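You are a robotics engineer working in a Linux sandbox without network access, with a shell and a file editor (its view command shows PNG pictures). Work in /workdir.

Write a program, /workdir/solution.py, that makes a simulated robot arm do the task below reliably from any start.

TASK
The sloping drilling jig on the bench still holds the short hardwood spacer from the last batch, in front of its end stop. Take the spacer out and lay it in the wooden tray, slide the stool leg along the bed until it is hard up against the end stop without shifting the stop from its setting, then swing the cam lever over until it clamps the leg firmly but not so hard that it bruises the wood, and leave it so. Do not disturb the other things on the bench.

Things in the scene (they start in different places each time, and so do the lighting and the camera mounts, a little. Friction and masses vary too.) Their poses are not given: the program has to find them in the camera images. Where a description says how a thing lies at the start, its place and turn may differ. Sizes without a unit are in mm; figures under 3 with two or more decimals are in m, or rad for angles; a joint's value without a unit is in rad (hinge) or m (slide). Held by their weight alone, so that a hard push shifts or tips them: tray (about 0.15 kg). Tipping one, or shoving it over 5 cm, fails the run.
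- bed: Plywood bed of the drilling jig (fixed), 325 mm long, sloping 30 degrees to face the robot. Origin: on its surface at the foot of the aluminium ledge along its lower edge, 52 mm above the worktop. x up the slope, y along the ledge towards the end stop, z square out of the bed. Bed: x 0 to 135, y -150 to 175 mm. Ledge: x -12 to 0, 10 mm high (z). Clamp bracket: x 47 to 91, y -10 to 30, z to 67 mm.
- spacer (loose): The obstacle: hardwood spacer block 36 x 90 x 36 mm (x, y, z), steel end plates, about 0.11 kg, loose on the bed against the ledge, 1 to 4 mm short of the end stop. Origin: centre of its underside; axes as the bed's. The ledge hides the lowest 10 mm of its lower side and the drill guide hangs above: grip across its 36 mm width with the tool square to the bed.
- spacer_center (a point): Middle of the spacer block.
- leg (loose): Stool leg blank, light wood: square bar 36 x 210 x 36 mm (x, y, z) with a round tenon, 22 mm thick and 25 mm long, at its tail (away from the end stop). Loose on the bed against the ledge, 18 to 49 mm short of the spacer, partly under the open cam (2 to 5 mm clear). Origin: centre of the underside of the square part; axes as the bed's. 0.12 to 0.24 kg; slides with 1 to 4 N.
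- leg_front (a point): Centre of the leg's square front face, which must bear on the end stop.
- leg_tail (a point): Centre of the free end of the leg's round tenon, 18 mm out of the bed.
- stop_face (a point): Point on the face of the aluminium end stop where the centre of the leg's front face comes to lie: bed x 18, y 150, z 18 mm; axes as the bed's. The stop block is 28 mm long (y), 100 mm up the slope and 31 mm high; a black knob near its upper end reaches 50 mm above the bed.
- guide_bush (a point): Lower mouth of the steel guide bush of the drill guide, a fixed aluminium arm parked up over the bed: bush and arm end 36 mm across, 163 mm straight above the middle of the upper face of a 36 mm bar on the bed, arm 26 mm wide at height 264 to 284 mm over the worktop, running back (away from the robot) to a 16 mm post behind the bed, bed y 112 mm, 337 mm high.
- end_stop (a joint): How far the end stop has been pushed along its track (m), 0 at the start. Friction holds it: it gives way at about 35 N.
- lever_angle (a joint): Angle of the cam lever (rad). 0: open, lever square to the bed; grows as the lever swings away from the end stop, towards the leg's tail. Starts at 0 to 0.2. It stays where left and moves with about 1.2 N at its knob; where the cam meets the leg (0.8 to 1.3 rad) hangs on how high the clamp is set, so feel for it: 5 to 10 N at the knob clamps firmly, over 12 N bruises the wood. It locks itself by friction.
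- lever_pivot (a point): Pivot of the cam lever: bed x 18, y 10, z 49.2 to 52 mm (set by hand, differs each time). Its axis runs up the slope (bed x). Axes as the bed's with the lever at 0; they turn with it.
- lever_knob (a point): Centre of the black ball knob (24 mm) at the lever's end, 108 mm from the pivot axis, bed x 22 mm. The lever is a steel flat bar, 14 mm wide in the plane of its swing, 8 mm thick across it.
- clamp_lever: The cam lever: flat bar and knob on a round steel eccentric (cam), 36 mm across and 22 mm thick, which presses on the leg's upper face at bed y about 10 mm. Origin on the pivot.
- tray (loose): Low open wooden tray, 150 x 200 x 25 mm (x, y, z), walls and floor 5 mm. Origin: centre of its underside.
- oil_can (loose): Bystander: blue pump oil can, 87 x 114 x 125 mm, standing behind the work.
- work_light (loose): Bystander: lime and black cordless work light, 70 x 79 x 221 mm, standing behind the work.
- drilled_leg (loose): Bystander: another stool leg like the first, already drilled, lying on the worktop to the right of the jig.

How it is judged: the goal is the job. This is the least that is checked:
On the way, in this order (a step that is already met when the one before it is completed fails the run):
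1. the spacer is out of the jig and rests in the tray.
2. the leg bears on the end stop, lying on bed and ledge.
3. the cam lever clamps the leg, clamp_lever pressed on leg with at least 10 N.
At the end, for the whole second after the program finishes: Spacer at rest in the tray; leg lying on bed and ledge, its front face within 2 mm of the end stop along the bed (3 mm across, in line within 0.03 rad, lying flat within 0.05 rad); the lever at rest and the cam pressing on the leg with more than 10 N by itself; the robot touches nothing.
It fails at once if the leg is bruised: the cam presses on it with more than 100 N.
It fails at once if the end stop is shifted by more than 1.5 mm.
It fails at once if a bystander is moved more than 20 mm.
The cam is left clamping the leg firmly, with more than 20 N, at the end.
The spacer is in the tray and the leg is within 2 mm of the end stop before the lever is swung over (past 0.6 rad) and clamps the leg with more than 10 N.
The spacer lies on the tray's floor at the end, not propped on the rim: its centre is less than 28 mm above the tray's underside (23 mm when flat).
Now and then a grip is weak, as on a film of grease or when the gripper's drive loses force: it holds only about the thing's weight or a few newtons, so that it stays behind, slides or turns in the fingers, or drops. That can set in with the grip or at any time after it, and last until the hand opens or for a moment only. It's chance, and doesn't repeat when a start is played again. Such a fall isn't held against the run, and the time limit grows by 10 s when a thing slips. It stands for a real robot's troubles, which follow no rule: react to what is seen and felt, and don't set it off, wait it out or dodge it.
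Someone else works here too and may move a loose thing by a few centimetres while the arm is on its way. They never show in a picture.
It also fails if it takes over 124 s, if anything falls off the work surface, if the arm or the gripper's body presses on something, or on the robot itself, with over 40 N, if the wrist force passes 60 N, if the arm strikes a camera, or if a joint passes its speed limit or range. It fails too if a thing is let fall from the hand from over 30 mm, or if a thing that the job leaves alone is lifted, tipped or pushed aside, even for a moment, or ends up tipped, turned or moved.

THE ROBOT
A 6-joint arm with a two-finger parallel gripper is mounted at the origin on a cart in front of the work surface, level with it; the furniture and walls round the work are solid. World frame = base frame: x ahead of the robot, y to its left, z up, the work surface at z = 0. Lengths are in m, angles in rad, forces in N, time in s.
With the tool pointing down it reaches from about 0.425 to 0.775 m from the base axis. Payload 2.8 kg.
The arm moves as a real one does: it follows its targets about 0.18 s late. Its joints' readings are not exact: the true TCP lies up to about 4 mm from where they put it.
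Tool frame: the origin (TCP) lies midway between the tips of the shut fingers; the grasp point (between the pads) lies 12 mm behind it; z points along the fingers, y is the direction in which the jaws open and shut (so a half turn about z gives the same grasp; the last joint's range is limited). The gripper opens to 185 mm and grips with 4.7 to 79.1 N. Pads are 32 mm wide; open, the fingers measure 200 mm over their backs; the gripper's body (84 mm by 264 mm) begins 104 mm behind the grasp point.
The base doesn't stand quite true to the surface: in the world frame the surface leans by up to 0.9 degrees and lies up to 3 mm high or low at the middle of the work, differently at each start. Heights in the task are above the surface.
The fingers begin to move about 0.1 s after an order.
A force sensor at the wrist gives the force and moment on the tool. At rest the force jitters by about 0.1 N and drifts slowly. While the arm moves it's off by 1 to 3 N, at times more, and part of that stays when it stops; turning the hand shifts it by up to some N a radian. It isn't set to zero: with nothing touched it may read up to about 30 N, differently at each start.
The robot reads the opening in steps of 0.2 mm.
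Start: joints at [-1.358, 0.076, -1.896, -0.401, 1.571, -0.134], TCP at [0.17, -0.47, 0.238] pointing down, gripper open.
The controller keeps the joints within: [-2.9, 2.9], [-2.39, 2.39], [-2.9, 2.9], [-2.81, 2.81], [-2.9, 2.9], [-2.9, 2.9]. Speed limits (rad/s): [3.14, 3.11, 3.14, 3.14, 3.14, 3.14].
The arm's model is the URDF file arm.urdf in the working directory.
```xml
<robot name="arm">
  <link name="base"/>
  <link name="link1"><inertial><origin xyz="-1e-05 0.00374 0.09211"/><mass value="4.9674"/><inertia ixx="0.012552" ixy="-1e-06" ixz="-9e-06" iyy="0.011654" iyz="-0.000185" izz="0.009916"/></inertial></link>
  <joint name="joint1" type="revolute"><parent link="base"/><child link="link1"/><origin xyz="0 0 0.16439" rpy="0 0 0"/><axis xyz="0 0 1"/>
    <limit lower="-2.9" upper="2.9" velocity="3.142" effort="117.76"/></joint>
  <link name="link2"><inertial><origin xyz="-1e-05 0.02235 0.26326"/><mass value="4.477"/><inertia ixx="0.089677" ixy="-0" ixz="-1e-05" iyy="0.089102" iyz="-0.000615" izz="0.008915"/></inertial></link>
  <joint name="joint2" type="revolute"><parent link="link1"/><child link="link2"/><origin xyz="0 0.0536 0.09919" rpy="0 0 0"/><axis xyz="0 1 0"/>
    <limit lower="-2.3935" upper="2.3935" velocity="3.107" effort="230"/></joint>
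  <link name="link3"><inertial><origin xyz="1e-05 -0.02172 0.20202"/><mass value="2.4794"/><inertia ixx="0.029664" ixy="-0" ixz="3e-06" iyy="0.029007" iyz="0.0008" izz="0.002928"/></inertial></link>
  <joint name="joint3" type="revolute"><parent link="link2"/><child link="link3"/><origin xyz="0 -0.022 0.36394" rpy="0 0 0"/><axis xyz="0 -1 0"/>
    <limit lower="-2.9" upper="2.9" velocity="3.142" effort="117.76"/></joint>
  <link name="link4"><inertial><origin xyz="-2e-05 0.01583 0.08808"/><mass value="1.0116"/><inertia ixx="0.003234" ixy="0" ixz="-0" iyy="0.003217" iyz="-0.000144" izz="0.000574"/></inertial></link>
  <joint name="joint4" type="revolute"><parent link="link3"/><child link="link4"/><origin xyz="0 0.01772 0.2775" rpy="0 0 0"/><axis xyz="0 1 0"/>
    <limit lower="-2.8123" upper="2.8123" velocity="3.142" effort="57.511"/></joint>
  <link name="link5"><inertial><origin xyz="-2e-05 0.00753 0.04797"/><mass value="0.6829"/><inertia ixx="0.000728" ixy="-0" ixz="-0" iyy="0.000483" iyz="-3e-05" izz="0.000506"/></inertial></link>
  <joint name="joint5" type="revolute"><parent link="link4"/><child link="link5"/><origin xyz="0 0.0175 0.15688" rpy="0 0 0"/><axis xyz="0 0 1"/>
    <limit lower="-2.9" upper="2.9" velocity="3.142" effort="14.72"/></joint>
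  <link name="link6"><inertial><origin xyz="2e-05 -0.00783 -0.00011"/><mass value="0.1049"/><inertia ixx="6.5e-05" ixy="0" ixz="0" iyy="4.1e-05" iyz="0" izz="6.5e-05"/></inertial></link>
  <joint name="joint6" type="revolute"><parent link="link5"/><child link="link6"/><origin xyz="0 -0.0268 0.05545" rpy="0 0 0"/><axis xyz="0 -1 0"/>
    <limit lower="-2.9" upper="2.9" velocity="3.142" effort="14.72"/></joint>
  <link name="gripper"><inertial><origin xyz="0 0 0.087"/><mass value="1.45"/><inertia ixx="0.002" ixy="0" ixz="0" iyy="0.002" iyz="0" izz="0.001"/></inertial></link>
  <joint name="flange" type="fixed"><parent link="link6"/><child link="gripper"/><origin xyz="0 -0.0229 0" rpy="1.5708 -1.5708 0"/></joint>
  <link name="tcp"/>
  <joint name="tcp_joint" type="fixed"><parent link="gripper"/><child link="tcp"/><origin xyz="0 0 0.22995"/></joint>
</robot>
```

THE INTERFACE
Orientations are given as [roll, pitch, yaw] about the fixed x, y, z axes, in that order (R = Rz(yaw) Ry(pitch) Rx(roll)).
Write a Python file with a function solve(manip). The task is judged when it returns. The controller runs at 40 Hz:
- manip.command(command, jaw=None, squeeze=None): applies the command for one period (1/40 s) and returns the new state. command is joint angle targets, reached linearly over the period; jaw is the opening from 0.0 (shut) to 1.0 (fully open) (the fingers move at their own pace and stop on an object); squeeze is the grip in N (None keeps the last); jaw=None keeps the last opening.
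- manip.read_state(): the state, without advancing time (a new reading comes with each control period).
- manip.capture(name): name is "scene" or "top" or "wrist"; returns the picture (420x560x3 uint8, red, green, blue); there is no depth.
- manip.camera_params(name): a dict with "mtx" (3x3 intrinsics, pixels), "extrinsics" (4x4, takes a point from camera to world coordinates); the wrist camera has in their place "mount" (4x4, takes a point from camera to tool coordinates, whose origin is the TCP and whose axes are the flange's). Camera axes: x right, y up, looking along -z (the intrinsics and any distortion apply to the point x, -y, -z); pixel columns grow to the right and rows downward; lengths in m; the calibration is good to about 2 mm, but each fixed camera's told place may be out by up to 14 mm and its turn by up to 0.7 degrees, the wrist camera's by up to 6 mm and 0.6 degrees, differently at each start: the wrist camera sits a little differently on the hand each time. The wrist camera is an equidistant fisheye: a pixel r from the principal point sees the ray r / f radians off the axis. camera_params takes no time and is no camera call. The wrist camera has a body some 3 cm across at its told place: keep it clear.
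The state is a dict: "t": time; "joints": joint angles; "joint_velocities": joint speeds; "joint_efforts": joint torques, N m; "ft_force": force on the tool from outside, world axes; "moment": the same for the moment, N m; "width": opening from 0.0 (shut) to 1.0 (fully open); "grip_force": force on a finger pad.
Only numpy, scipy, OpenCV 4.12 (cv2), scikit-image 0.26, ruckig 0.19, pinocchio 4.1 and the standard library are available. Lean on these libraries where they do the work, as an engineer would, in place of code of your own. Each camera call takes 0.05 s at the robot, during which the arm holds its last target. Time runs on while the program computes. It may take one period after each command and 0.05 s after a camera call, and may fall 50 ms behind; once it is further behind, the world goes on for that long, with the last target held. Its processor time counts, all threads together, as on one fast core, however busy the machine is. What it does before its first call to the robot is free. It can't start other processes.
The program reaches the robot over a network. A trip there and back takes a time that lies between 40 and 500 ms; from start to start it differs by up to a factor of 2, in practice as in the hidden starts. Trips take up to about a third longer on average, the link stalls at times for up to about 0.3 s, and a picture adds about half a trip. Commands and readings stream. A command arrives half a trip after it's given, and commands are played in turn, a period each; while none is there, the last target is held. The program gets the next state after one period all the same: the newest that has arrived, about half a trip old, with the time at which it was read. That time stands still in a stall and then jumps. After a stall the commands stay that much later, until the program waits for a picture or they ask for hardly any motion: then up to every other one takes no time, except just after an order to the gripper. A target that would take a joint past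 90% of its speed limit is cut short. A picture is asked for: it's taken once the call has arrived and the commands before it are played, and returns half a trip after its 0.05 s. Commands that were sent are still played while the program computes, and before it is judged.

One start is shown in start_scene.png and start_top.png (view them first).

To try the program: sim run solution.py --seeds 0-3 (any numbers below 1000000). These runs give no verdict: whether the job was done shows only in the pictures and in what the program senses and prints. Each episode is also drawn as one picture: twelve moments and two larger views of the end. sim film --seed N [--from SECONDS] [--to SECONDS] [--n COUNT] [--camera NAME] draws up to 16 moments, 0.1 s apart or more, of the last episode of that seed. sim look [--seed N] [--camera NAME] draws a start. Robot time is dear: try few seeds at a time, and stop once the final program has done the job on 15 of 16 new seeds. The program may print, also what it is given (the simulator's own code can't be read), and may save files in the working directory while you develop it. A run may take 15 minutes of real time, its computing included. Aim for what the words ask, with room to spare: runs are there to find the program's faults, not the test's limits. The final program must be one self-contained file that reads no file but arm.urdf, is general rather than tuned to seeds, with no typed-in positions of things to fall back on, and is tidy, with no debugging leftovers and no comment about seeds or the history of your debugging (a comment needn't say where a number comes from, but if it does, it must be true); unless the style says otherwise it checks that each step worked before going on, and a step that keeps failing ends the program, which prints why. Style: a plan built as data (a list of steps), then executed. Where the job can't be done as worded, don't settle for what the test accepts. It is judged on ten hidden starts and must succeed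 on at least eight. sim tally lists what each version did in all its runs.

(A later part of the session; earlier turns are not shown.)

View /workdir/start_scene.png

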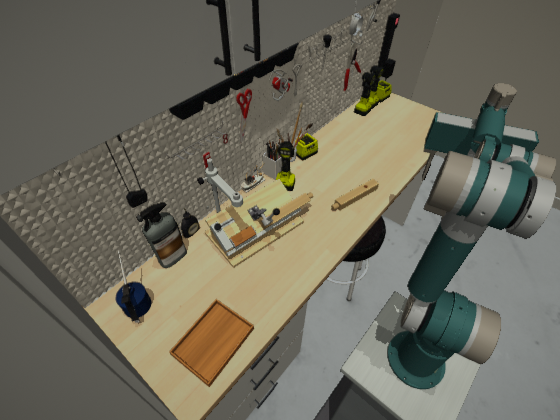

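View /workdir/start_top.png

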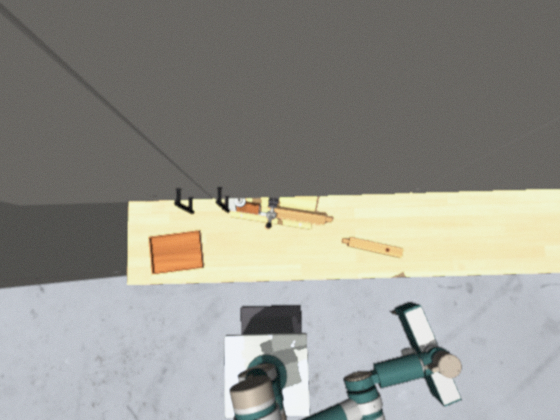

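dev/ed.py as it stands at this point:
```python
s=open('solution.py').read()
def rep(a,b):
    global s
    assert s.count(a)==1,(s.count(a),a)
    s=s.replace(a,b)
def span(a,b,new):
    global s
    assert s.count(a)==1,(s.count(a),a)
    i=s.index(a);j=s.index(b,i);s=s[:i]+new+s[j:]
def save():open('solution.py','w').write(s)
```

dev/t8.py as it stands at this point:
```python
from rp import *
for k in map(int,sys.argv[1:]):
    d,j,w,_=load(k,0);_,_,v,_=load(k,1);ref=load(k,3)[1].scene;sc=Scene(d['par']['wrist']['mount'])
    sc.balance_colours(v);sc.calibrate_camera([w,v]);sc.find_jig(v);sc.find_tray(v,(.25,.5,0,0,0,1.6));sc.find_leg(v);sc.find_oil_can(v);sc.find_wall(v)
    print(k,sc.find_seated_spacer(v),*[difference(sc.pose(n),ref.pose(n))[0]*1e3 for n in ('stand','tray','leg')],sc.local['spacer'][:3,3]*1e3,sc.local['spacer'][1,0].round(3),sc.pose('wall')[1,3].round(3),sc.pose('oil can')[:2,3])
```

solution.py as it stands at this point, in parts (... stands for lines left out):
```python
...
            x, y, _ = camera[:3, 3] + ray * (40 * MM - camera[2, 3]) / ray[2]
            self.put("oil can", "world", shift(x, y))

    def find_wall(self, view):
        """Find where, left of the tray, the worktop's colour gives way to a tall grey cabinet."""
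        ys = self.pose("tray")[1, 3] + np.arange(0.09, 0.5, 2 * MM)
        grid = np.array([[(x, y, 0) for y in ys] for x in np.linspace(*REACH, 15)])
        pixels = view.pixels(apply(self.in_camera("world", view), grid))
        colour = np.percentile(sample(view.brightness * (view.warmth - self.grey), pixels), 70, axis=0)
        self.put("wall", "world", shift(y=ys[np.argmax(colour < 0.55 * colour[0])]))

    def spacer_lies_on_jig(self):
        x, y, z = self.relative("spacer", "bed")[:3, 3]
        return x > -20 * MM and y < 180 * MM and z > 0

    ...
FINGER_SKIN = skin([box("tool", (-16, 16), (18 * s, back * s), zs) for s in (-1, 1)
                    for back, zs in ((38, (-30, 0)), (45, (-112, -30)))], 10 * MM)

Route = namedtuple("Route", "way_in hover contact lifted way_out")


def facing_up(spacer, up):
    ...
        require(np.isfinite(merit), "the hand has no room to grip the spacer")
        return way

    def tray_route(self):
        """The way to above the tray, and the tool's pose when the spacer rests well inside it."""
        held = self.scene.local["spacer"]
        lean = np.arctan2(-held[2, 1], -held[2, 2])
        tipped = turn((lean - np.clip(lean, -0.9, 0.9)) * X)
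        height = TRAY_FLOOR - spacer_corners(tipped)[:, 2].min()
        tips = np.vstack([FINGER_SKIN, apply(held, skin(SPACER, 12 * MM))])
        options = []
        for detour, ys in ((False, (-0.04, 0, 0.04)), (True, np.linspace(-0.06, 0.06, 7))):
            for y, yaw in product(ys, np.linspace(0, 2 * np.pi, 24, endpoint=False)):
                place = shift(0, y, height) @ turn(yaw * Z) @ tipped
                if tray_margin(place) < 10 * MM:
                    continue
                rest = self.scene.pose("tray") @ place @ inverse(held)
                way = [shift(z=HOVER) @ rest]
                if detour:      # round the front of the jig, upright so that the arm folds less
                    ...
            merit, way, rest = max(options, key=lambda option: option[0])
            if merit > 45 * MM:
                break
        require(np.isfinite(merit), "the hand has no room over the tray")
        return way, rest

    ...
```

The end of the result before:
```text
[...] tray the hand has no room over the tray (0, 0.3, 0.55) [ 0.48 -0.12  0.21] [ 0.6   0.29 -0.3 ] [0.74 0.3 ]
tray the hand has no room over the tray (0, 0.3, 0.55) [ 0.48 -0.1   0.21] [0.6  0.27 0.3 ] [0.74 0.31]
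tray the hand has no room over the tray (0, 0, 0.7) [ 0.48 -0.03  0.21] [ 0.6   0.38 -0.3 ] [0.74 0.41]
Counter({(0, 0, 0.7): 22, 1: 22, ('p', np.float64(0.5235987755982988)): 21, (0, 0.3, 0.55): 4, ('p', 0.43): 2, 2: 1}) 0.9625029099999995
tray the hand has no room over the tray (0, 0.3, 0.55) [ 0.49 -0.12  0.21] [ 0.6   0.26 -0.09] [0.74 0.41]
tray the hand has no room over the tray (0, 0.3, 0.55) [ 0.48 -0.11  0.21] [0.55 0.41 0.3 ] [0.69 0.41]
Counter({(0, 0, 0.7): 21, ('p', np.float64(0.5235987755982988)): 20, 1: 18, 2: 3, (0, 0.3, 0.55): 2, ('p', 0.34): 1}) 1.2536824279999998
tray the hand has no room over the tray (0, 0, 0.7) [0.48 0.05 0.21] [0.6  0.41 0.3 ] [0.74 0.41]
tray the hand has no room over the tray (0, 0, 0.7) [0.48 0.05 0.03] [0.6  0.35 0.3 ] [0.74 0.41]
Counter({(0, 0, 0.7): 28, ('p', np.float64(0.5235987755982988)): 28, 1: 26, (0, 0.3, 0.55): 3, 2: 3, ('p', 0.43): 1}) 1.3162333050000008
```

```bash
cd /workdir; export OMP_NUM_THREADS=1; python - <<'E'
import sys;sys.path[:0]=['dev']
from ed import *
span('    def find_wall','    def spacer_lies_on_jig','''    def find_wall(self, view):
        """Find where, left of the tray, the bright worktop ends at a tall grey cabinet."""
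        ys = self.pose("tray")[1, 3] + np.arange(0.08, 0.5, 2 * MM)
        grid = np.array([[(x, y, 0) for y in ys] for x in np.linspace(*REACH, 15)])
        pixels = view.pixels(apply(self.in_camera("world", view), grid))
        pixels = pixels[:, view.contains(pixels, 1).mean(axis=0) > 0.7]
        light = np.percentile(sample(view.brightness, pixels), 80, axis=0)
        self.put("wall", "world", shift(y=ys[2 + np.argmax(light[:-4] - light[4:])]))

''')
span('''        tipped = turn((lean''','''        require(np.isfinite(merit), "the hand has no room over''','''        options = []
        for detour, most_lean, good_enough in ((False, 0.9, 45 * MM), (True, 0.9, 0), (True, 0.35, 0)):
            options += self.tray_options(detour, lean - np.clip(lean, -most_lean, most_lean))
            merit, way, rest = max(options, key=lambda option: option[0])
            if merit > good_enough:
                break
''')
rep('''    def tray_route(self):
''','''    def tray_options(self, detour, tip):
        """Rate places in the tray for the spacer, which is to arrive tipped by an angle."""
        held = self.scene.local["spacer"]
        tips = np.vstack([FINGER_SKIN, apply(held, SPACER_SKIN)])
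        height = TRAY_FLOOR - spacer_corners(turn(tip * X))[:, 2].min()
        ys = np.linspace(-0.06, 0.06, 7) if detour else (-0.04, 0, 0.04)
        for y, yaw in product(ys, np.linspace(0, 2 * np.pi, 24, endpoint=False)):
            place = shift(0, y, height) @ turn(yaw * Z) @ turn(tip * X)
            if tray_margin(place) > 10 * MM:
                rest = self.scene.pose("tray") @ place @ inverse(held)
                way = [shift(z=HOVER) @ rest]
                if detour:      # round the front of the jig, upright so that the arm folds less
                    halfway = upright(between(self.arm.aim, way[0], 0.5))
                    way.insert(0, shift(-0.05, 0, 0.03) @ halfway)
                merit = self.merit([*way, shift(z=8 * MM) @ rest], tips) - 5 * MM * detour
                yield merit + min(tray_margin(place), 25 * MM), way, rest

    def tray_route(self):
''')
rep('\nRoute = namedtuple','SPACER_SKIN = skin(SPACER, 12 * MM)\n\nRoute = namedtuple')
save()
E
python dev/t8.py 3 4 5 6 11 13 14 15 | awk '{print $(NF-3),$(NF-2),$(NF-1),$NF}'; for i in 2 3 4; do python dev/t5.py $i > dev/o$i.txt 2>&1 & done; wait; cat dev/o[234].txt; unset OMP_NUM_THREADS; cat solution.py dev/harness.py > dev/run.py; sim run dev/run.py --seeds 126,132,111,116
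```

```text
0.002 0.535 [0.71 0.39]
0.004 0.538 [0.67 0.39]
0.541 [0.67 0.3 ]
0.001 0.536 [0.67 0.39]
0.004 0.538 [0.76 0.37]
0.005 0.531 [0.68 0.36]
0.006 0.532 [0.68 0.38]
0.003 0.541 [0.72 0.32]
tray the hand has no room over the tray (0, 0.3, 0.55) [ 0.48 -0.12  0.21] [ 0.6   0.29 -0.3 ] [0.74 0.3 ]
tray the hand has no room over the tray (0, 0, 0.7) [ 0.48 -0.03  0.21] [ 0.6   0.38 -0.3 ] [0.74 0.41]
Counter({(0, 0, 0.7): 22, 1: 22, ('p', np.float64(0.5235987755982988)): 22, (0, 0.3, 0.55): 4, ('p', 0.43): 2, 2: 2}) 2.285133679000001
tray the hand has no room over the tray (0, 0.3, 0.55) [ 0.48 -0.11  0.21] [0.55 0.41 0.3 ] [0.69 0.41]
Counter({(0, 0, 0.7): 21, ('p', np.float64(0.5235987755982988)): 21, 1: 18, 2: 4, (0, 0.3, 0.55): 2, ('p', 0.34): 1}) 2.2388062029999993
tray the hand has no room over the tray (0, 0, 0.7) [0.48 0.05 0.21] [0.6  0.41 0.3 ] [0.74 0.41]
Counter({(0, 0, 0.7): 28, ('p', np.float64(0.5235987755982988)): 28, 1: 26, 2: 4, (0, 0.3, 0.55): 3, ('p', 0.43): 2}) 2.027753699999998
seed 126: ran (83.99 s, 3.3 s of it while the program computed)
  peaks (forces smoothed over 0.04 s; joint_speed as a share of its limit): {'wrist_N': 13.24, 'joint_speed': 0.62}; upsets: ['tray was moved 18 mm at 20.0 s']
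  printed:
      4.3 s  done: survey the bench
      4.3 s  done: find the spacer
     13.6 s  done: grip the spacer
     17.0 s  done: take the spacer out
     37.4 s  done: lay the spacer in the tray
     60.4 s  done: slide the leg to the end stop
     82.2 s  done: clamp the leg
    The leg is clamped, with 8.7 N at the knob.
    record 19
seed 132: ran (77.28 s, 2.65 s of it while the program computed)
  peaks (forces smoothed over 0.04 s; joint_speed as a share of its limit): {'wrist_N': 9.56, 'joint_speed': 0.65}
  printed:
      4.0 s  done: survey the bench
      4.0 s  done: find the spacer
     12.5 s  done: grip the spacer
     15.3 s  done: take the spacer out
     31.6 s  done: lay the spacer in the tray
     52.6 s  done: slide the leg to the end stop
     75.7 s  done: clamp the leg
    The leg is clamped, with 7.3 N at the knob.
    record 18
seed 111: ran (74.91 s, 1.68 s of it while the program computed)
  peaks (forces smoothed over 0.04 s; joint_speed as a share of its limit): {'wrist_N': 9.96, 'joint_speed': 0.65}
  printed:
      3.7 s  done: survey the bench
      3.7 s  done: find the spacer
     12.3 s  done: grip the spacer
     15.2 s  done: take the spacer out
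     29.3 s  done: lay the spacer in the tray
     49.7 s  done: slide the leg to the end stop
     73.3 s  done: clamp the leg
    The leg is clamped, with 8.0 N at the knob.
    record 17
seed 116: ran (72.03 s, 1.68 s of it while the program computed)
  peaks (forces smoothed over 0.04 s; joint_speed as a share of its limit): {'wrist_N': 11.51, 'joint_speed': 0.61}
  printed:
      3.9 s  done: survey the bench
      3.9 s  done: find the spacer
     12.4 s  done: grip the spacer
     15.3 s  done: take the spacer out
     29.4 s  done: lay the spacer in the tray
     50.9 s  done: slide the leg to the end stop
     70.5 s  done: clamp the leg
    The leg is clamped, with 8.9 N at the knob.
    record 16
seed 111 drawn, picture: /workdir/pics/film_29_111.png
seed 116 drawn, picture: /workdir/pics/film_29_116.png
seed 126 drawn, picture: /workdir/pics/film_29_126.png
seed 132 drawn, picture: /workdir/pics/film_29_132.png
4 run
```

View /workdir/pics/film_29_132.png

```bash
cd /workdir; wc solution.py; sed -n 1,560p solution.py
```

```bash
cd /workdir; sed -n 561,900p solution.py
```

```bash
cd /workdir; sed -n '901,$p' solution.py; grep -h swing dev/r1[6-9].txt; grep -h "a=1\|a=0.[789]" dev/r1[6-9].txt | awk '{print $NF}'
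```

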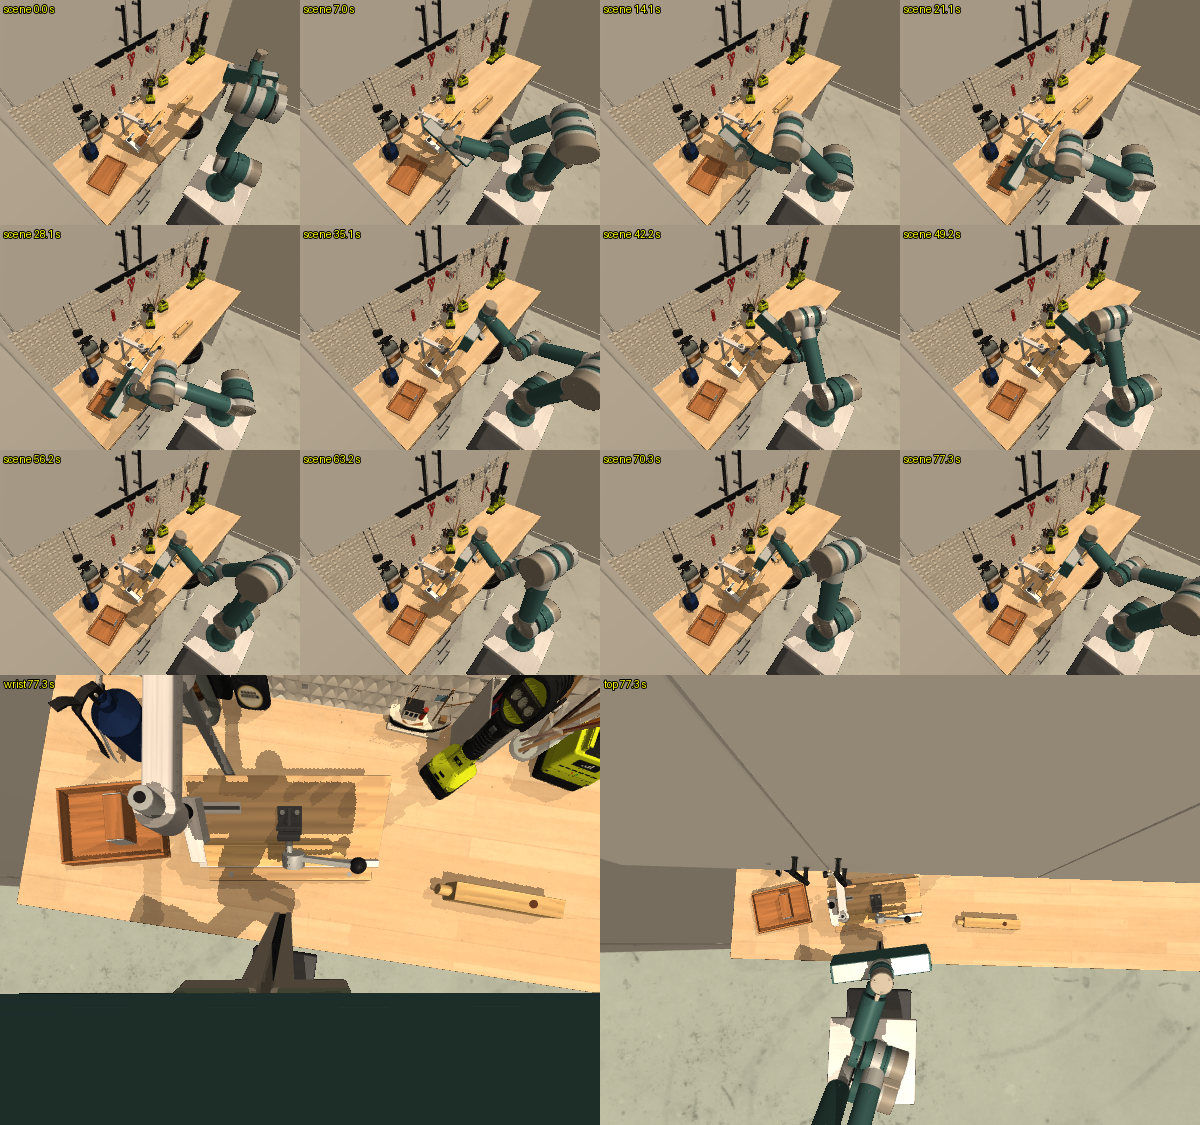

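```text
 1181  6573 56032 solution.py
"""Load a stool leg into the drilling jig: spacer out, leg to the end stop, cam clamped.

The things are found by fitting a box model of them to wrist pictures, the contacts are made by
feel, and the job itself is the list PLAN at the end of the file. Units are m, rad, N and s.
"""
from collections import Counter, deque, namedtuple
from itertools import product

import cv2
import numpy as np
import pinocchio as pin
import ruckig
from scipy.optimize import differential_evolution, least_squares
from scipy.spatial.transform import Rotation
from scipy.stats import qmc

MM = 1e-3
PERIOD = 1 / 40
X, Y, Z = np.eye(3)
DOWN = np.diag([1.0, -1.0, -1.0, 1.0])      # the tool pointing down, its camera ahead of it


class Fault(Exception):
    """A step did not work; the message says why."""


def require(condition, complaint):
    if not condition:
        raise Fault(complaint)


# ---------------------------------------------------------------------------------------------
# Poses (4 x 4 matrices)

def shift(x=0.0, y=0.0, z=0.0):
    pose = np.eye(4)
    pose[:3, 3] = x, y, z
    return pose


def turn(rotation_vector):
    pose = np.eye(4)
    pose[:3, :3] = pin.exp3(np.asarray(rotation_vector, float))
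    return pose


def inverse(pose):
    return np.linalg.inv(pose)


def apply(pose, points):
    return points @ pose[:3, :3].T + pose[:3, 3]


def difference(start, end):
    """The translation and the rotation vector from one pose to another."""
    return end[:3, 3] - start[:3, 3], pin.log3(start[:3, :3].T @ end[:3, :3])


def between(start, end, share):
    offset, rotation = difference(start, end)
    return shift(*share * offset) @ start @ turn(share * rotation)


def path_length(start, end):
    """How far the tool or, in a turn, its wrist has to travel."""
    offset, rotation = difference(start, end)
    return max(np.linalg.norm(offset), 0.25 * np.linalg.norm(rotation), 1e-6)


def offsets(rows):
    """Poses from rows of (x, y, z, turn about x, turn about y, turn about z), as Rz Rx Ry."""
    poses = np.tile(np.eye(4), (len(rows), 1, 1))
    poses[:, :3, 3] = rows[:, :3]
    poses[:, :3, :3] = Rotation.from_euler("ZXY", rows[:, [5, 3, 4]]).as_matrix()
    return poses


def unit(vectors):
    return vectors / np.maximum(np.linalg.norm(vectors, axis=-1, keepdims=True), 1e-12)


# ---------------------------------------------------------------------------------------------
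# Shapes of the things

# How warm a material's colour is, from grey metal (0) to hardwood (1). BLACK parts are told by
# their darkness instead. UNKNOWN boxes only enclose a shape: they hide what lies behind them.
METAL, BENCH, PALE, HARDWOOD, BLACK, UNKNOWN = 0.0, 0.42, 0.62, 1.0, -1.0, np.nan
HARDWOOD_WARMTH = 1.08         # log(red / blue) of hardwood, less that of metal

Box = namedtuple("Box", "frame low high tone")


def box(frame, xs, ys, zs, tone=UNKNOWN):
    """A box from its extents in mm along the axes of a frame."""
    low, high = np.sort([xs, ys, zs]).T * MM
    return Box(frame, low, high, tone)


BED_SLOPE = np.radians(30)
BED_HEIGHT = 52 * MM
BAR = 36 * MM                  # width and height of the leg and of the spacer
LEG_LENGTH = 235 * MM          # with its tenon
STOP_Y = 150 * MM
PIVOT = np.array([22, 10, 50.6]) * MM   # on the lever's axis, in the plane of the knob
LEVER_LENGTH = 108 * MM
KNOB_RADIUS = 12 * MM
TRAY_FLOOR = 5 * MM
TRAY_INSIDE = np.array([70, 95]) * MM   # half sizes
SPACER_SEAT = shift(BAR / 2, STOP_Y - 47.5 * MM, BAR / 2)
REACH = (0.425, 0.775)
FULL_OPENING = 185 * MM
FINGER_HALF_WIDTH = 16 * MM
FINGERTIP_THICKNESS = 7 * MM

JIG = [
    box("bed", (0, 135), (-150, 175), (-12, 0), BENCH),
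    box("bed", (-12, 0), (-150, 175), (-12, 10), METAL),       # ledge
    box("bed", (5, 105), (150, 178), (1, 31), METAL),          # end stop
    box("bed", (79, 97), (90, 175), (0, 0.5), METAL),          # its track
    box("bed", (47, 91), (-10, 30), (0, 6), METAL),            # foot of the clamp bracket
    box("bed", (72, 100), (150, 178), (31, 51)),               # knob of the end stop
    box("bed", (45, 66), (-11, 31), (6, 68)),                  # upright of the clamp bracket
    box("bed", (29, 47), (2, 18), (42, 59)),                   # shaft of the cam
    box("stand", (-38, 170), (-152, 177), (0, 10), BENCH),     # base plate
    box("stand", (-22, 17), (93, 131), (254, 300)),            # guide bush
    box("stand", (0, 190), (97, 127), (262, 286)),             # guide arm
    box("stand", (135, 190), (94, 130), (0, 337)),             # guide post
    box("lever", (-17, 9), (-19, 19), (-12, 26)),              # cam
    box("lever", (-6, 6), (-9, 9), (0, 98)),                   # flat bar
]
LEG = [
    box("leg", (-18, 18), (-210, 0), (-18, 18), PALE),
    box("leg", (-10, 10), (-235, -210), (-10, 10), PALE),      # tenon
]
SPACER = [
    box("spacer", (-17.5, 17.5), (-42.5, 42.5), (-17.5, 17.5), HARDWOOD),
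    *(box("spacer", (-17.5, 17.5), (42.5 * s, 45 * s), (-17.5, 17.5), METAL) for s in (-1, 1)),
]
TRAY = [
    box("tray", (-75, 75), (-100, 100), (0, 5), HARDWOOD),
    *(box("tray", (70 * s, 75 * s), (-100, 100), (0, 25), HARDWOOD) for s in (-1, 1)),
    *(box("tray", (-75, 75), (95 * s, 100 * s), (0, 25), HARDWOOD) for s in (-1, 1)),
]
PADS = ("left", "right")
FINGERS = tuple(zip(PADS, (-1, 1)))
HAND = [
    *(box(name, (-16, 16), (0, 3 * s), (-62, 0), BLACK) for name, s in FINGERS),     # pads
    *(box(name, (-13, 20), (s, 18 * s), (-116, -2)) for name, s in FINGERS),
    *(box(name, (-22, 22), (0, 50 * s), (-140, -100)) for name, s in FINGERS),       # slides
    box("tool", (-31, 31), (-140, 140), (-205, -135)),                               # body
]
EVERYTHING = JIG + LEG + SPACER + TRAY + HAND
OBSTACLES = JIG + LEG + TRAY + [
    box("lever", (-12, 12), (-12, 12), (96, 120)),             # knob
    box("oil can", (-60, 60), (-60, 60), (0, 125)),
    box("wall", (0, 1000), (-15, 500), (0, 1000)),
    box("stand", (-1000, 1000), (-1000, 1000), (-100, 0)),     # worktop
]


def corners(part):
    return np.array(list(product(*zip(part.low, part.high))))


def spacer_corners(pose):
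    return apply(pose, np.vstack([corners(part) for part in SPACER]))


def tray_margin(spacer):
    """How far a spacer, posed in the tray's frame, stays from the tray's walls."""
    return (TRAY_INSIDE - abs(spacer_corners(spacer)[:, :2])).min()


def edge_points(part, spacing):
    """Points along the twelve edges of a box, and the edge's direction at each."""
    points, directions = [], []
    for axis in range(3):
        count = max(1, round((part.high[axis] - part.low[axis]) / spacing))
        shares = [(np.arange(count) + 0.5) / count if k == axis else (0, 1) for k in range(3)]
        points.append(part.low + np.array(list(product(*shares))) * (part.high - part.low))
        directions.append(np.tile(np.eye(3)[axis], (4 * count, 1)))
    return np.vstack(points), np.vstack(directions)


def face_points(part, spacing):
    """Points over the six faces of a box, and the outward normal times the area of each."""
    size = part.high - part.low
    counts = np.maximum(1, np.round(size / spacing)).astype(int)
    points, normals = [], []
    for axis, side in product(range(3), (0, 1)):
        shares = [(side,) if k == axis else (np.arange(n) + 0.5) / n for k, n in enumerate(counts)]
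        grid = np.array(list(product(*shares)))
        area = size.prod() / size[axis] / len(grid)
        points.append(part.low + grid * size)
        normals.append(np.tile((2 * side - 1) * area * np.eye(3)[axis], (len(grid), 1)))
    return np.vstack(points), np.vstack(normals)


# ---------------------------------------------------------------------------------------------
# Seeing

class View:
    """A picture of the fisheye wrist camera, with the hand's pose and opening at the time."""

    def __init__(self, image, intrinsics, tool, opening):
        self.tool, self.opening = tool, opening
        self.focal, self.centre = intrinsics[0, 0], intrinsics[:2, 2]
        haze = np.percentile(cv2.blur(image, (5, 5))[::3, ::3].min(axis=2), 2)
        colours = np.maximum(image - np.float32(haze), 0) + 8
        red, green, blue = cv2.split(np.log(colours))
        self.brightness = colours.mean(axis=2)
        self.warmth = red - blue        # much the same in light and in shadow
        self.brown = cv2.blur(red - green, (3, 3)) > 0.35
        self.blue = cv2.blur(blue - green, (7, 7)) > 0.25

    def pixels(self, points):
        """The pixels of points given in camera coordinates."""
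        radius = np.hypot(points[..., 0], points[..., 1]) + 1e-12
        scale = self.focal * np.arctan2(radius, -points[..., 2]) / radius
        return self.centre + points[..., :2] * (1, -1) * scale[..., None]

    def rays(self, pixels):
        """The directions, in camera coordinates, in which pixels look."""
        flat = (pixels - self.centre) * (1, -1) / self.focal
        angle = np.linalg.norm(flat, axis=-1, keepdims=True)
        return np.concatenate([unit(flat) * np.sin(angle), -np.cos(angle)], axis=-1)

    def contains(self, pixels, margin):
        size = np.array(self.warmth.shape[::-1])
        return ((pixels > margin) & (pixels < size - 1 - margin)).all(axis=-1)

    def find_edges(self, pixels, normals, tones, reach):
        """How far along its normal each expected edge really lies, and whether it is there."""
        contrast, dark = tones[1] - tones[0], (tones == BLACK).any(axis=0)
        woods = (tones.max(axis=0) == HARDWOOD) & (tones.min(axis=0) > METAL)
        steps = np.arange(-reach - 1.5, reach + 1.6, 0.5)
        lines = pixels[:, None] + steps[:, None] * normals[:, None]
        light, cue = sample(self.brightness, lines), sample(self.warmth, lines)
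        cue[dark] = np.sqrt(light[dark]) / 8
        cue[woods] -= 0.25 * np.log(light[woods])       # unlit hardwood shows little colour
        slope = (cue[:, 4:] - cue[:, :-4]) * np.sign(contrast)[:, None]
        steps, rows = steps[2:-2], np.arange(len(pixels))
        best = (slope * np.exp(-0.5 * (steps / reach) ** 2))[:, 1:-1].argmax(axis=1) + 1
        before, peak, after = (slope[rows, best + k] for k in (-1, 0, 1))
        found = (peak > np.minimum(0.35 * abs(contrast), 0.2)) & (peak >= np.maximum(before, after))
        fraction = (after - before) / np.maximum(2 * (2 * peak - before - after), 1e-6)
        return steps[best] + 0.5 * fraction, found


def sample(image, pixels):
    return cv2.remap(image, pixels.astype(np.float32), None, cv2.INTER_LINEAR)


Edges = namedtuple("Edges", "view frame points pixels normals expected")

# How far a pose may be out: three lengths and three angles.
MOUNT_DOUBT = (0.004, 0.004, 0.004, 0.005, 0.005, 0.005)
STAND_DOUBT = (0.002, 0.002, 0.001, 0.003, 0.003, 0.004)
FLAT_DOUBT = (0.004, 0.004, 0, 0, 0, 0.1)
LOOSE_DOUBT = (0.004, 0.004, 0.004, 0.1, 0.1, 0.1)
LEVER_DOUBT = (0, 0, 0.001, 0.1, 0, 0)
LEG_DOUBT = (0.001, 0.005, 0, 0, 0, 0.01)
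TRAY_DOUBT = (0.02, 0.02, 0.002, 0, 0, 0.2)
TRAY_SHIFT = (0.06, 0.06, 0, 0, 0, 0.5)


class Scene:
    """Where everything is believed to be: a tree of frames, each posed in its parent.

    "stand" lies on the worktop under the bed's origin, "leg" at the centre of the leg's front
    face, "spacer" at the spacer's centre and "lever" on the lever's axis.
    """

    def __init__(self, mount):
        self.parent = {"stand": "world", "bed": "stand", "tray": "stand", "leg": "bed",
                       "spacer": "bed", "lever": "bed", "camera": "tool"}
        self.local = {name: np.eye(4) for name in self.parent}
        self.local.update(camera=np.array(mount), lever=shift(*PIVOT),
                          bed=shift(z=BED_HEIGHT) @ turn(-BED_SLOPE * Y))
        self.grey = 0.0         # the warmth of grey metal in this light
        self.spacer_doubt = FLAT_DOUBT

    def pose(self, frame, view=None):
        """A frame's pose in the world; frames on the hand need a view."""
        if frame == "world":
            return np.eye(4)
        if frame == "tool":
            return view.tool
        if frame in self.parent:
            return self.pose(self.parent[frame], view) @ self.local[frame]
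        return view.tool @ shift(y=dict(FINGERS)[frame] * view.opening / 2)

    def put(self, frame, parent, pose):
        self.parent[frame], self.local[frame] = parent, pose

    def relative(self, frame, other, view=None):
        return inverse(self.pose(other, view)) @ self.pose(frame, view)

    def in_camera(self, frame, view):
        return self.relative(frame, "camera", view)

    def balance_colours(self, view):
        require(view.brown.sum() > 1000, "no hardwood is in sight")
        self.grey = np.median(view.warmth[view.brown]) - HARDWOOD_WARMTH

    def trace(self, view, pixels, parts):
        """The distance and the tone of what the model shows at each pixel."""
        rays = view.rays(pixels)
        distance, tone = np.full(len(rays), np.inf), np.full(len(rays), BENCH)
        cameras = {name: inverse(self.in_camera(name, view)) for name in {p.frame for p in parts}}
        slopes = {name: 1 / (pose[:3, :3] @ rays.T + 1e-12) for name, pose in cameras.items()}
        for part in parts:
            eye, slope = cameras[part.frame][:3, 3], slopes[part.frame]
            low, high = (part.low - eye)[:, None] * slope, (part.high - eye)[:, None] * slope
            enter, leave = np.minimum(low, high).max(axis=0), np.maximum(low, high).min(axis=0)
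            hit = (0 < enter) & (enter < leave) & (enter < distance)
            distance[hit], tone[hit] = enter[hit], part.tone
        knob = apply(self.in_camera("lever", view), LEVER_LENGTH * Z)
        along = rays @ knob
        hit = (knob @ knob - along ** 2 < KNOB_RADIUS ** 2) & (0 < along) & (along < distance)
        distance[hit], tone[hit] = along[hit], BLACK
        return distance, tone

    def outline(self, view, frame, parts):
        """Points of a frame's model that may lie on an edge in the picture, with directions."""
        if frame == "lever":
            sight = unit(inverse(self.in_camera(frame, view))[:3, 3] - LEVER_LENGTH * Z)
            spokes = Rotation.from_rotvec(np.outer(np.linspace(0, 2 * np.pi, 48, False), sight))
            spokes = spokes.apply(unit(np.cross(sight, X)))
            return LEVER_LENGTH * Z + KNOB_RADIUS * spokes, np.cross(sight, spokes)
        own = [edge_points(p, 4 * MM) for p in parts if p.frame == frame and not np.isnan(p.tone)]
        return tuple(np.vstack(column) for column in zip(*own))

    def borders(self, view, frame, parts):
        """The outline points that should show as a border between two materials.

        Returns them with their pixels, their normals in the picture and the tones either side.
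        """
        points, directions = self.outline(view, frame, parts)
        pose = self.in_camera(frame, view)
        pixels = view.pixels(apply(pose, points))
        tangents = unit(view.pixels(apply(pose, points + MM * directions)) - pixels)
        normals = tangents[:, ::-1] * (1, -1)
        sides = np.vstack([pixels + k * normals for k in (-2, -0.4, 0.4, 2)])
        distance, tone = (a.reshape(4, -1) for a in self.trace(view, sides, parts))
        hidden = abs(distance[1:3].min(axis=0) - np.linalg.norm(apply(pose, points), axis=1))
        shows = ((hidden < 3 * MM) & (abs(tone[2] - tone[1]) > 0.1) & view.contains(pixels, 10)
                 & (tone[0] == tone[1]) & (tone[2] == tone[3]))
        return points[shows], pixels[shows], normals[shows], tone[1:3, shows]

    def match_edges(self, view, frame, parts, reach):
        """Find a frame's borders in the picture, within reach pixels of the model."""
        points, pixels, normals, tones = self.borders(view, frame, parts)
        if not len(points):
            return Edges(view, frame, points, pixels, normals, 0)
        error, found = view.find_edges(pixels, normals, tones, reach)
        pixels = pixels + error[:, None] * normals
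        return Edges(view, frame, points[found], pixels[found], normals[found], len(points))

    def edge_errors(self, edges):
        points = apply(self.in_camera(edges.frame, edges.view), edges.points)
        return ((edges.view.pixels(points) - edges.pixels) * edges.normals).sum(axis=1)

    def fit(self, views, frames, doubt, reaches=(6, 3, 2), parts=None):
        """Refine poses until the edges of the given frames agree with the pictures.

        doubt gives, for each frame that may move, how far (three lengths, three angles).
        Returns, for each of frames, the share of its expected edges that is really there.
        """
        parts = parts or EVERYTHING
        start = {name: self.local[name] for name in doubt}
        scale = np.array(list(doubt.values()), float)
        free = scale > 0

        def residuals(values, matches):
            change = np.zeros_like(scale)
            change[free] = values * scale[free]
            for name, row in zip(doubt, change):
                self.local[name] = start[name] @ shift(*row[:3]) @ turn(row[3:])
            errors = np.concatenate([self.edge_errors(edges) for edges in matches])
            soft = reach / 3
            return np.r_[0.5 * soft * np.arcsinh(errors / soft), values]

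        values = np.zeros(free.sum())
        for reach in reaches:
            matches = [self.match_edges(v, f, parts, reach) for v in views for f in frames]
            values = least_squares(residuals, values, args=(matches,), max_nfev=5).x
            residuals(values, matches)
        return {f: sum((abs(self.edge_errors(e)) < 1.5).sum() for e in matches if e.frame == f)
                / max(10, sum(e.expected for e in matches if e.frame == f)) for f in frames}

    def evidence(self, view, others, tones):
        """For each tone, how much better it explains each pixel than the other parts do."""
        height, width = view.warmth.shape
        grid = np.mgrid[1:height:3, 1:width:3][::-1].transpose(1, 2, 0)
        behind = self.trace(view, grid.reshape(-1, 2), others)[1].reshape(grid.shape[:2])
        behind = cv2.resize(behind, (width, height), interpolation=cv2.INTER_NEAREST)
        seen = cv2.GaussianBlur((view.warmth - self.grey) / HARDWOOD_WARMTH, (0, 0), 0.5)
        gains = {tone: np.clip((abs(seen - behind) - abs(seen - tone)) / 0.3, -1, 1) for tone in tones}
        return {tone: np.where(behind >= METAL, gain, 0).astype(np.float32)
                for tone, gain in gains.items()}

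    def search(self, frame, score, spread, tries=1024):
        """Move a frame, within spread (three lengths, three angles), to where score is highest."""
        spread = np.array(spread, float)
        free = spread > 0

        def poses(columns):
            rows = np.zeros((columns.shape[1], 6))
            rows[:, free] = columns.T * spread[free]
            return offsets(rows)

        guesses = 2 * qmc.Sobol(free.sum(), scramble=False).random(tries) - 1
        best = guesses[np.argsort(-score(poses(guesses.T)))[:12 * free.sum()]]
        result = differential_evolution(
            lambda columns: -score(poses(columns)), [(-1, 1)] * free.sum(), init=best, seed=0,
            maxiter=8 * free.sum(), vectorized=True, updating="deferred", polish=False, tol=1e-3)
        self.local[frame] = self.local[frame] @ poses(result.x[:, None])[0]
        return -result.fun

    def cover_score(self, frame, own, evidence, spacing):
        """A score for search: the evidence, in pixels, that the frame's boxes would cover.

        evidence holds, for each view, a picture for each tone.
        """
        patches = []
        for (view, pictures), part in product(evidence.items(), own):
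            to_frame = inverse(self.pose(frame, view)) @ self.pose(part.frame, view)
            points, normals = face_points(part, spacing)
            for other in (other for other in own if other.frame == part.frame):
                outside = points + 0.5 * MM * unit(normals)
                bare = ((outside < other.low) | (outside > other.high)).any(axis=1)
                points, normals = points[bare], normals[bare]
            patches.append((view, self.in_camera(frame, view), pictures[part.tone],
                            apply(to_frame, points), normals @ to_frame[:3, :3].T))

        def score(moves):
            total = 0
            for view, pose, picture, points, normals in patches:
                poses = pose @ moves
                rotations = poses[:, :3, :3].transpose(0, 2, 1)
                places = points @ rotations + poses[:, None, :3, 3]
                facing = np.maximum(0, -np.einsum("ijk,ijk->ij", normals @ rotations, places))
                area = view.focal ** 2 * facing / np.einsum("ijk,ijk->ij", places, places) ** 1.5
                total += (area * sample(picture, view.pixels(places))).sum(axis=1)
            return total

        return score

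    def locate(self, views, own, spread, spacing, tries=1024):
        """Search for one thing where it best explains what the rest of the model does not."""
        frame = own[0].frame
        others = [part for part in EVERYTHING if part.frame != frame]
        evidence = {view: self.evidence(view, others, {p.tone for p in own}) for view in views}
        return self.search(frame, self.cover_score(frame, own, evidence, spacing), spread, tries)

    def calibrate_camera(self, views):
        """Correct the camera's mount so that the finger pads are seen where they are."""
        pads = self.fit(views, PADS, {"camera": MOUNT_DOUBT}, (14, 6, 3, 2), HAND)
        require(min(pads.values()) > 0.3, "the finger pads are not where the camera expects them")

    def find_jig(self, view):
        """Search the arm's reach for the jig's pattern of metal and hardwood."""
        self.put("stand", "world", shift(np.mean(REACH)))
        self.put("spacer", "bed", SPACER_SEAT)
        own = [part for part in JIG + SPACER if part.tone in (METAL, HARDWOOD)]
        evidence = {view: self.evidence(view, HAND, (METAL, HARDWOOD))}
        for spacing, spread, tries in ((30 * MM, (np.ptp(REACH) / 2, 0.2, 0, 0, 0, 0.45), 8192),
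                                       (8 * MM, (0.02, 0.02, 0, 0, 0, 0.1), 128)):
            self.search("stand", self.cover_score("stand", own, evidence, spacing), spread, tries)
        self.find_lever(view)
        self.put("leg", "bed", shift(BAR / 2, PIVOT[1], BAR / 2))
        seen = self.fit([view], ("bed", "spacer", "lever"),
                        {"stand": (0.01, 0.01, 0.003, 0.008, 0.008, 0.05),
                         "spacer": (0, 0.002, 0, 0, 0, 0), "lever": LEVER_DOUBT}, (8, 4, 2))
        require(seen["bed"] > 0.45, "the jig is not in sight")

    def find_lever(self, view):
        """Turn the model's lever to where the picture is darkest round its knob."""
        self.put("lever", "bed", shift(*PIVOT) @ turn(0.75 * X))
        pose = self.in_camera("lever", view)
        darkness = -np.log(view.brightness)
        darkness = cv2.blur(darkness, (17, 17)) - 0.5 * cv2.blur(darkness, (45, 45))

        def score(moves):
            knobs = (pose @ moves @ shift(z=LEVER_LENGTH))[None, :, :3, 3]
            return sample(darkness, view.pixels(knobs))[0]

        self.search("lever", score, (0, 0, 0, 0.85, 0, 0), 128)

    def find_tray(self, view, spread):
        """Search within spread; a partly hidden tray looks alike a quarter turn on, so try both."""
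        block = [box("tray", (-75, 75), (-100, 100), (0, 25), HARDWOOD)]
        others = [part for part in EVERYTHING if part.frame != "tray"]
        evidence = {view: self.evidence(view, others, (HARDWOOD,))}
        before = self.local["tray"]
        self.search("tray", self.cover_score("tray", block, evidence, 25 * MM), spread)
        rough, finds = self.local["tray"], [(0, before)]
        for yaw in (0, np.pi / 2):
            self.local["tray"] = rough @ turn(yaw * Z)
            covered = self.search("tray", self.cover_score("tray", block, evidence, 8 * MM),
                                  (0.04, 0.04, 0, 0, 0, 0.2), 64)
            seen = self.fit([view], ("tray",), {"tray": TRAY_DOUBT}, (12, 5, 2))["tray"]
            if seen > 0.45:
                finds.append((covered * seen, self.local["tray"]))
        score, self.local["tray"] = max(finds, key=lambda find: find[0])
        require(score > 0, "the tray is not in sight")

    def find_leg(self, view):
        """Slide the model's leg along the ledge until the outline of its tail fits."""
        self.put("leg", "bed", shift(BAR / 2, PIVOT[1], BAR / 2))
        points, _, normals, tones = self.borders(view, "leg", LEG)
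        tail = points[:, 1] < 60 * MM - LEG_LENGTH
        require(tail.any(), "the leg's tail is out of sight")
        inwards = 1.5 * (normals * np.sign(tones[1] - tones[0])[:, None])[tail]
        self.local["leg"][1, 3] = STOP_Y - 0.09
        pose = self.in_camera("leg", view)

        def score(moves):
            pixels = view.pixels(np.array([apply(pose @ move, points[tail]) for move in moves]))
            step = sample(view.warmth, pixels + inwards) - sample(view.warmth, pixels - inwards)
            return np.clip(step, -0.1, 0.1).sum(axis=1)

        self.search("leg", score, (0, 0.095, 0, 0, 0, 0), 256)
        self.fit([view], ("leg",), {"leg": LEG_DOUBT}, (4, 2))

    def find_seated_spacer(self, view):
        """Whether the spacer lies on the bed by the ledge; if so, the model's does too."""
        self.put("spacer", "bed", shift(10 * MM, -20 * MM) @ SPACER_SEAT)
        covered = self.locate([view], SPACER, (0.014, 0.03, 0, 0, 0, 0.2), 5 * MM, 256)
        self.spacer_doubt = FLAT_DOUBT
        return covered > 500 and self.fit_spacer([view]) > 0.6

    def fit_spacer(self, views, reaches=(6, 3, 2)):
        return self.fit(views, ("spacer",), {"spacer": self.spacer_doubt}, reaches)["spacer"]

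    def find_loose_spacer(self, views):
        """Search the bed, the tray and the worktop for the spacer, lying flat or propped up."""
        others = [part for part in EVERYTHING if part.frame != "spacer"]
        sharp = {view: self.evidence(view, others, (METAL, HARDWOOD)) for view in views}
        soft = {view: {tone: cv2.GaussianBlur(np.maximum(picture, -0.1 - tone), (0, 0), 3)
                       for tone, picture in sharp[view].items()} for view in views}
        finds = []
        for parent, (x, y, floor), (wide, long) in (("bed", (0.02, 0.11, 0), (0.04, 0.08)),
                                                    ("tray", (0, 0, TRAY_FLOOR), (0.085, 0.11)),
                                                    ("stand", (-0.06, 0.2, 0), (0.22, 0.3))):
            self.put("spacer", parent, shift(x, y, floor + BAR / 2))
            self.search("spacer", self.cover_score("spacer", SPACER, soft, 14 * MM),
                        (wide, long, 0, 0, 0, 1.6), 4096)
            for rise, spread, doubt, favour in (
                    (0, (0.01, 0.01, 0, 0, 0, 0.2), FLAT_DOUBT, 1.3),
                    (0.016, (0.015, 0.015, 0.018, 0.6, 0.8, 0.3), LOOSE_DOUBT, 1.0)):
                self.local["spacer"] = self.local["spacer"] @ shift(z=rise)
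                score = self.cover_score("spacer", SPACER, sharp, 7 * MM)
                covered = self.search("spacer", score, spread, 512)
                self.spacer_doubt = doubt
                seen = self.fit_spacer(views, (4, 2))
                if covered > 90 and seen > 0.45:
                    finds.append((favour * covered * seen, doubt, self.relative("spacer", "stand")))
```

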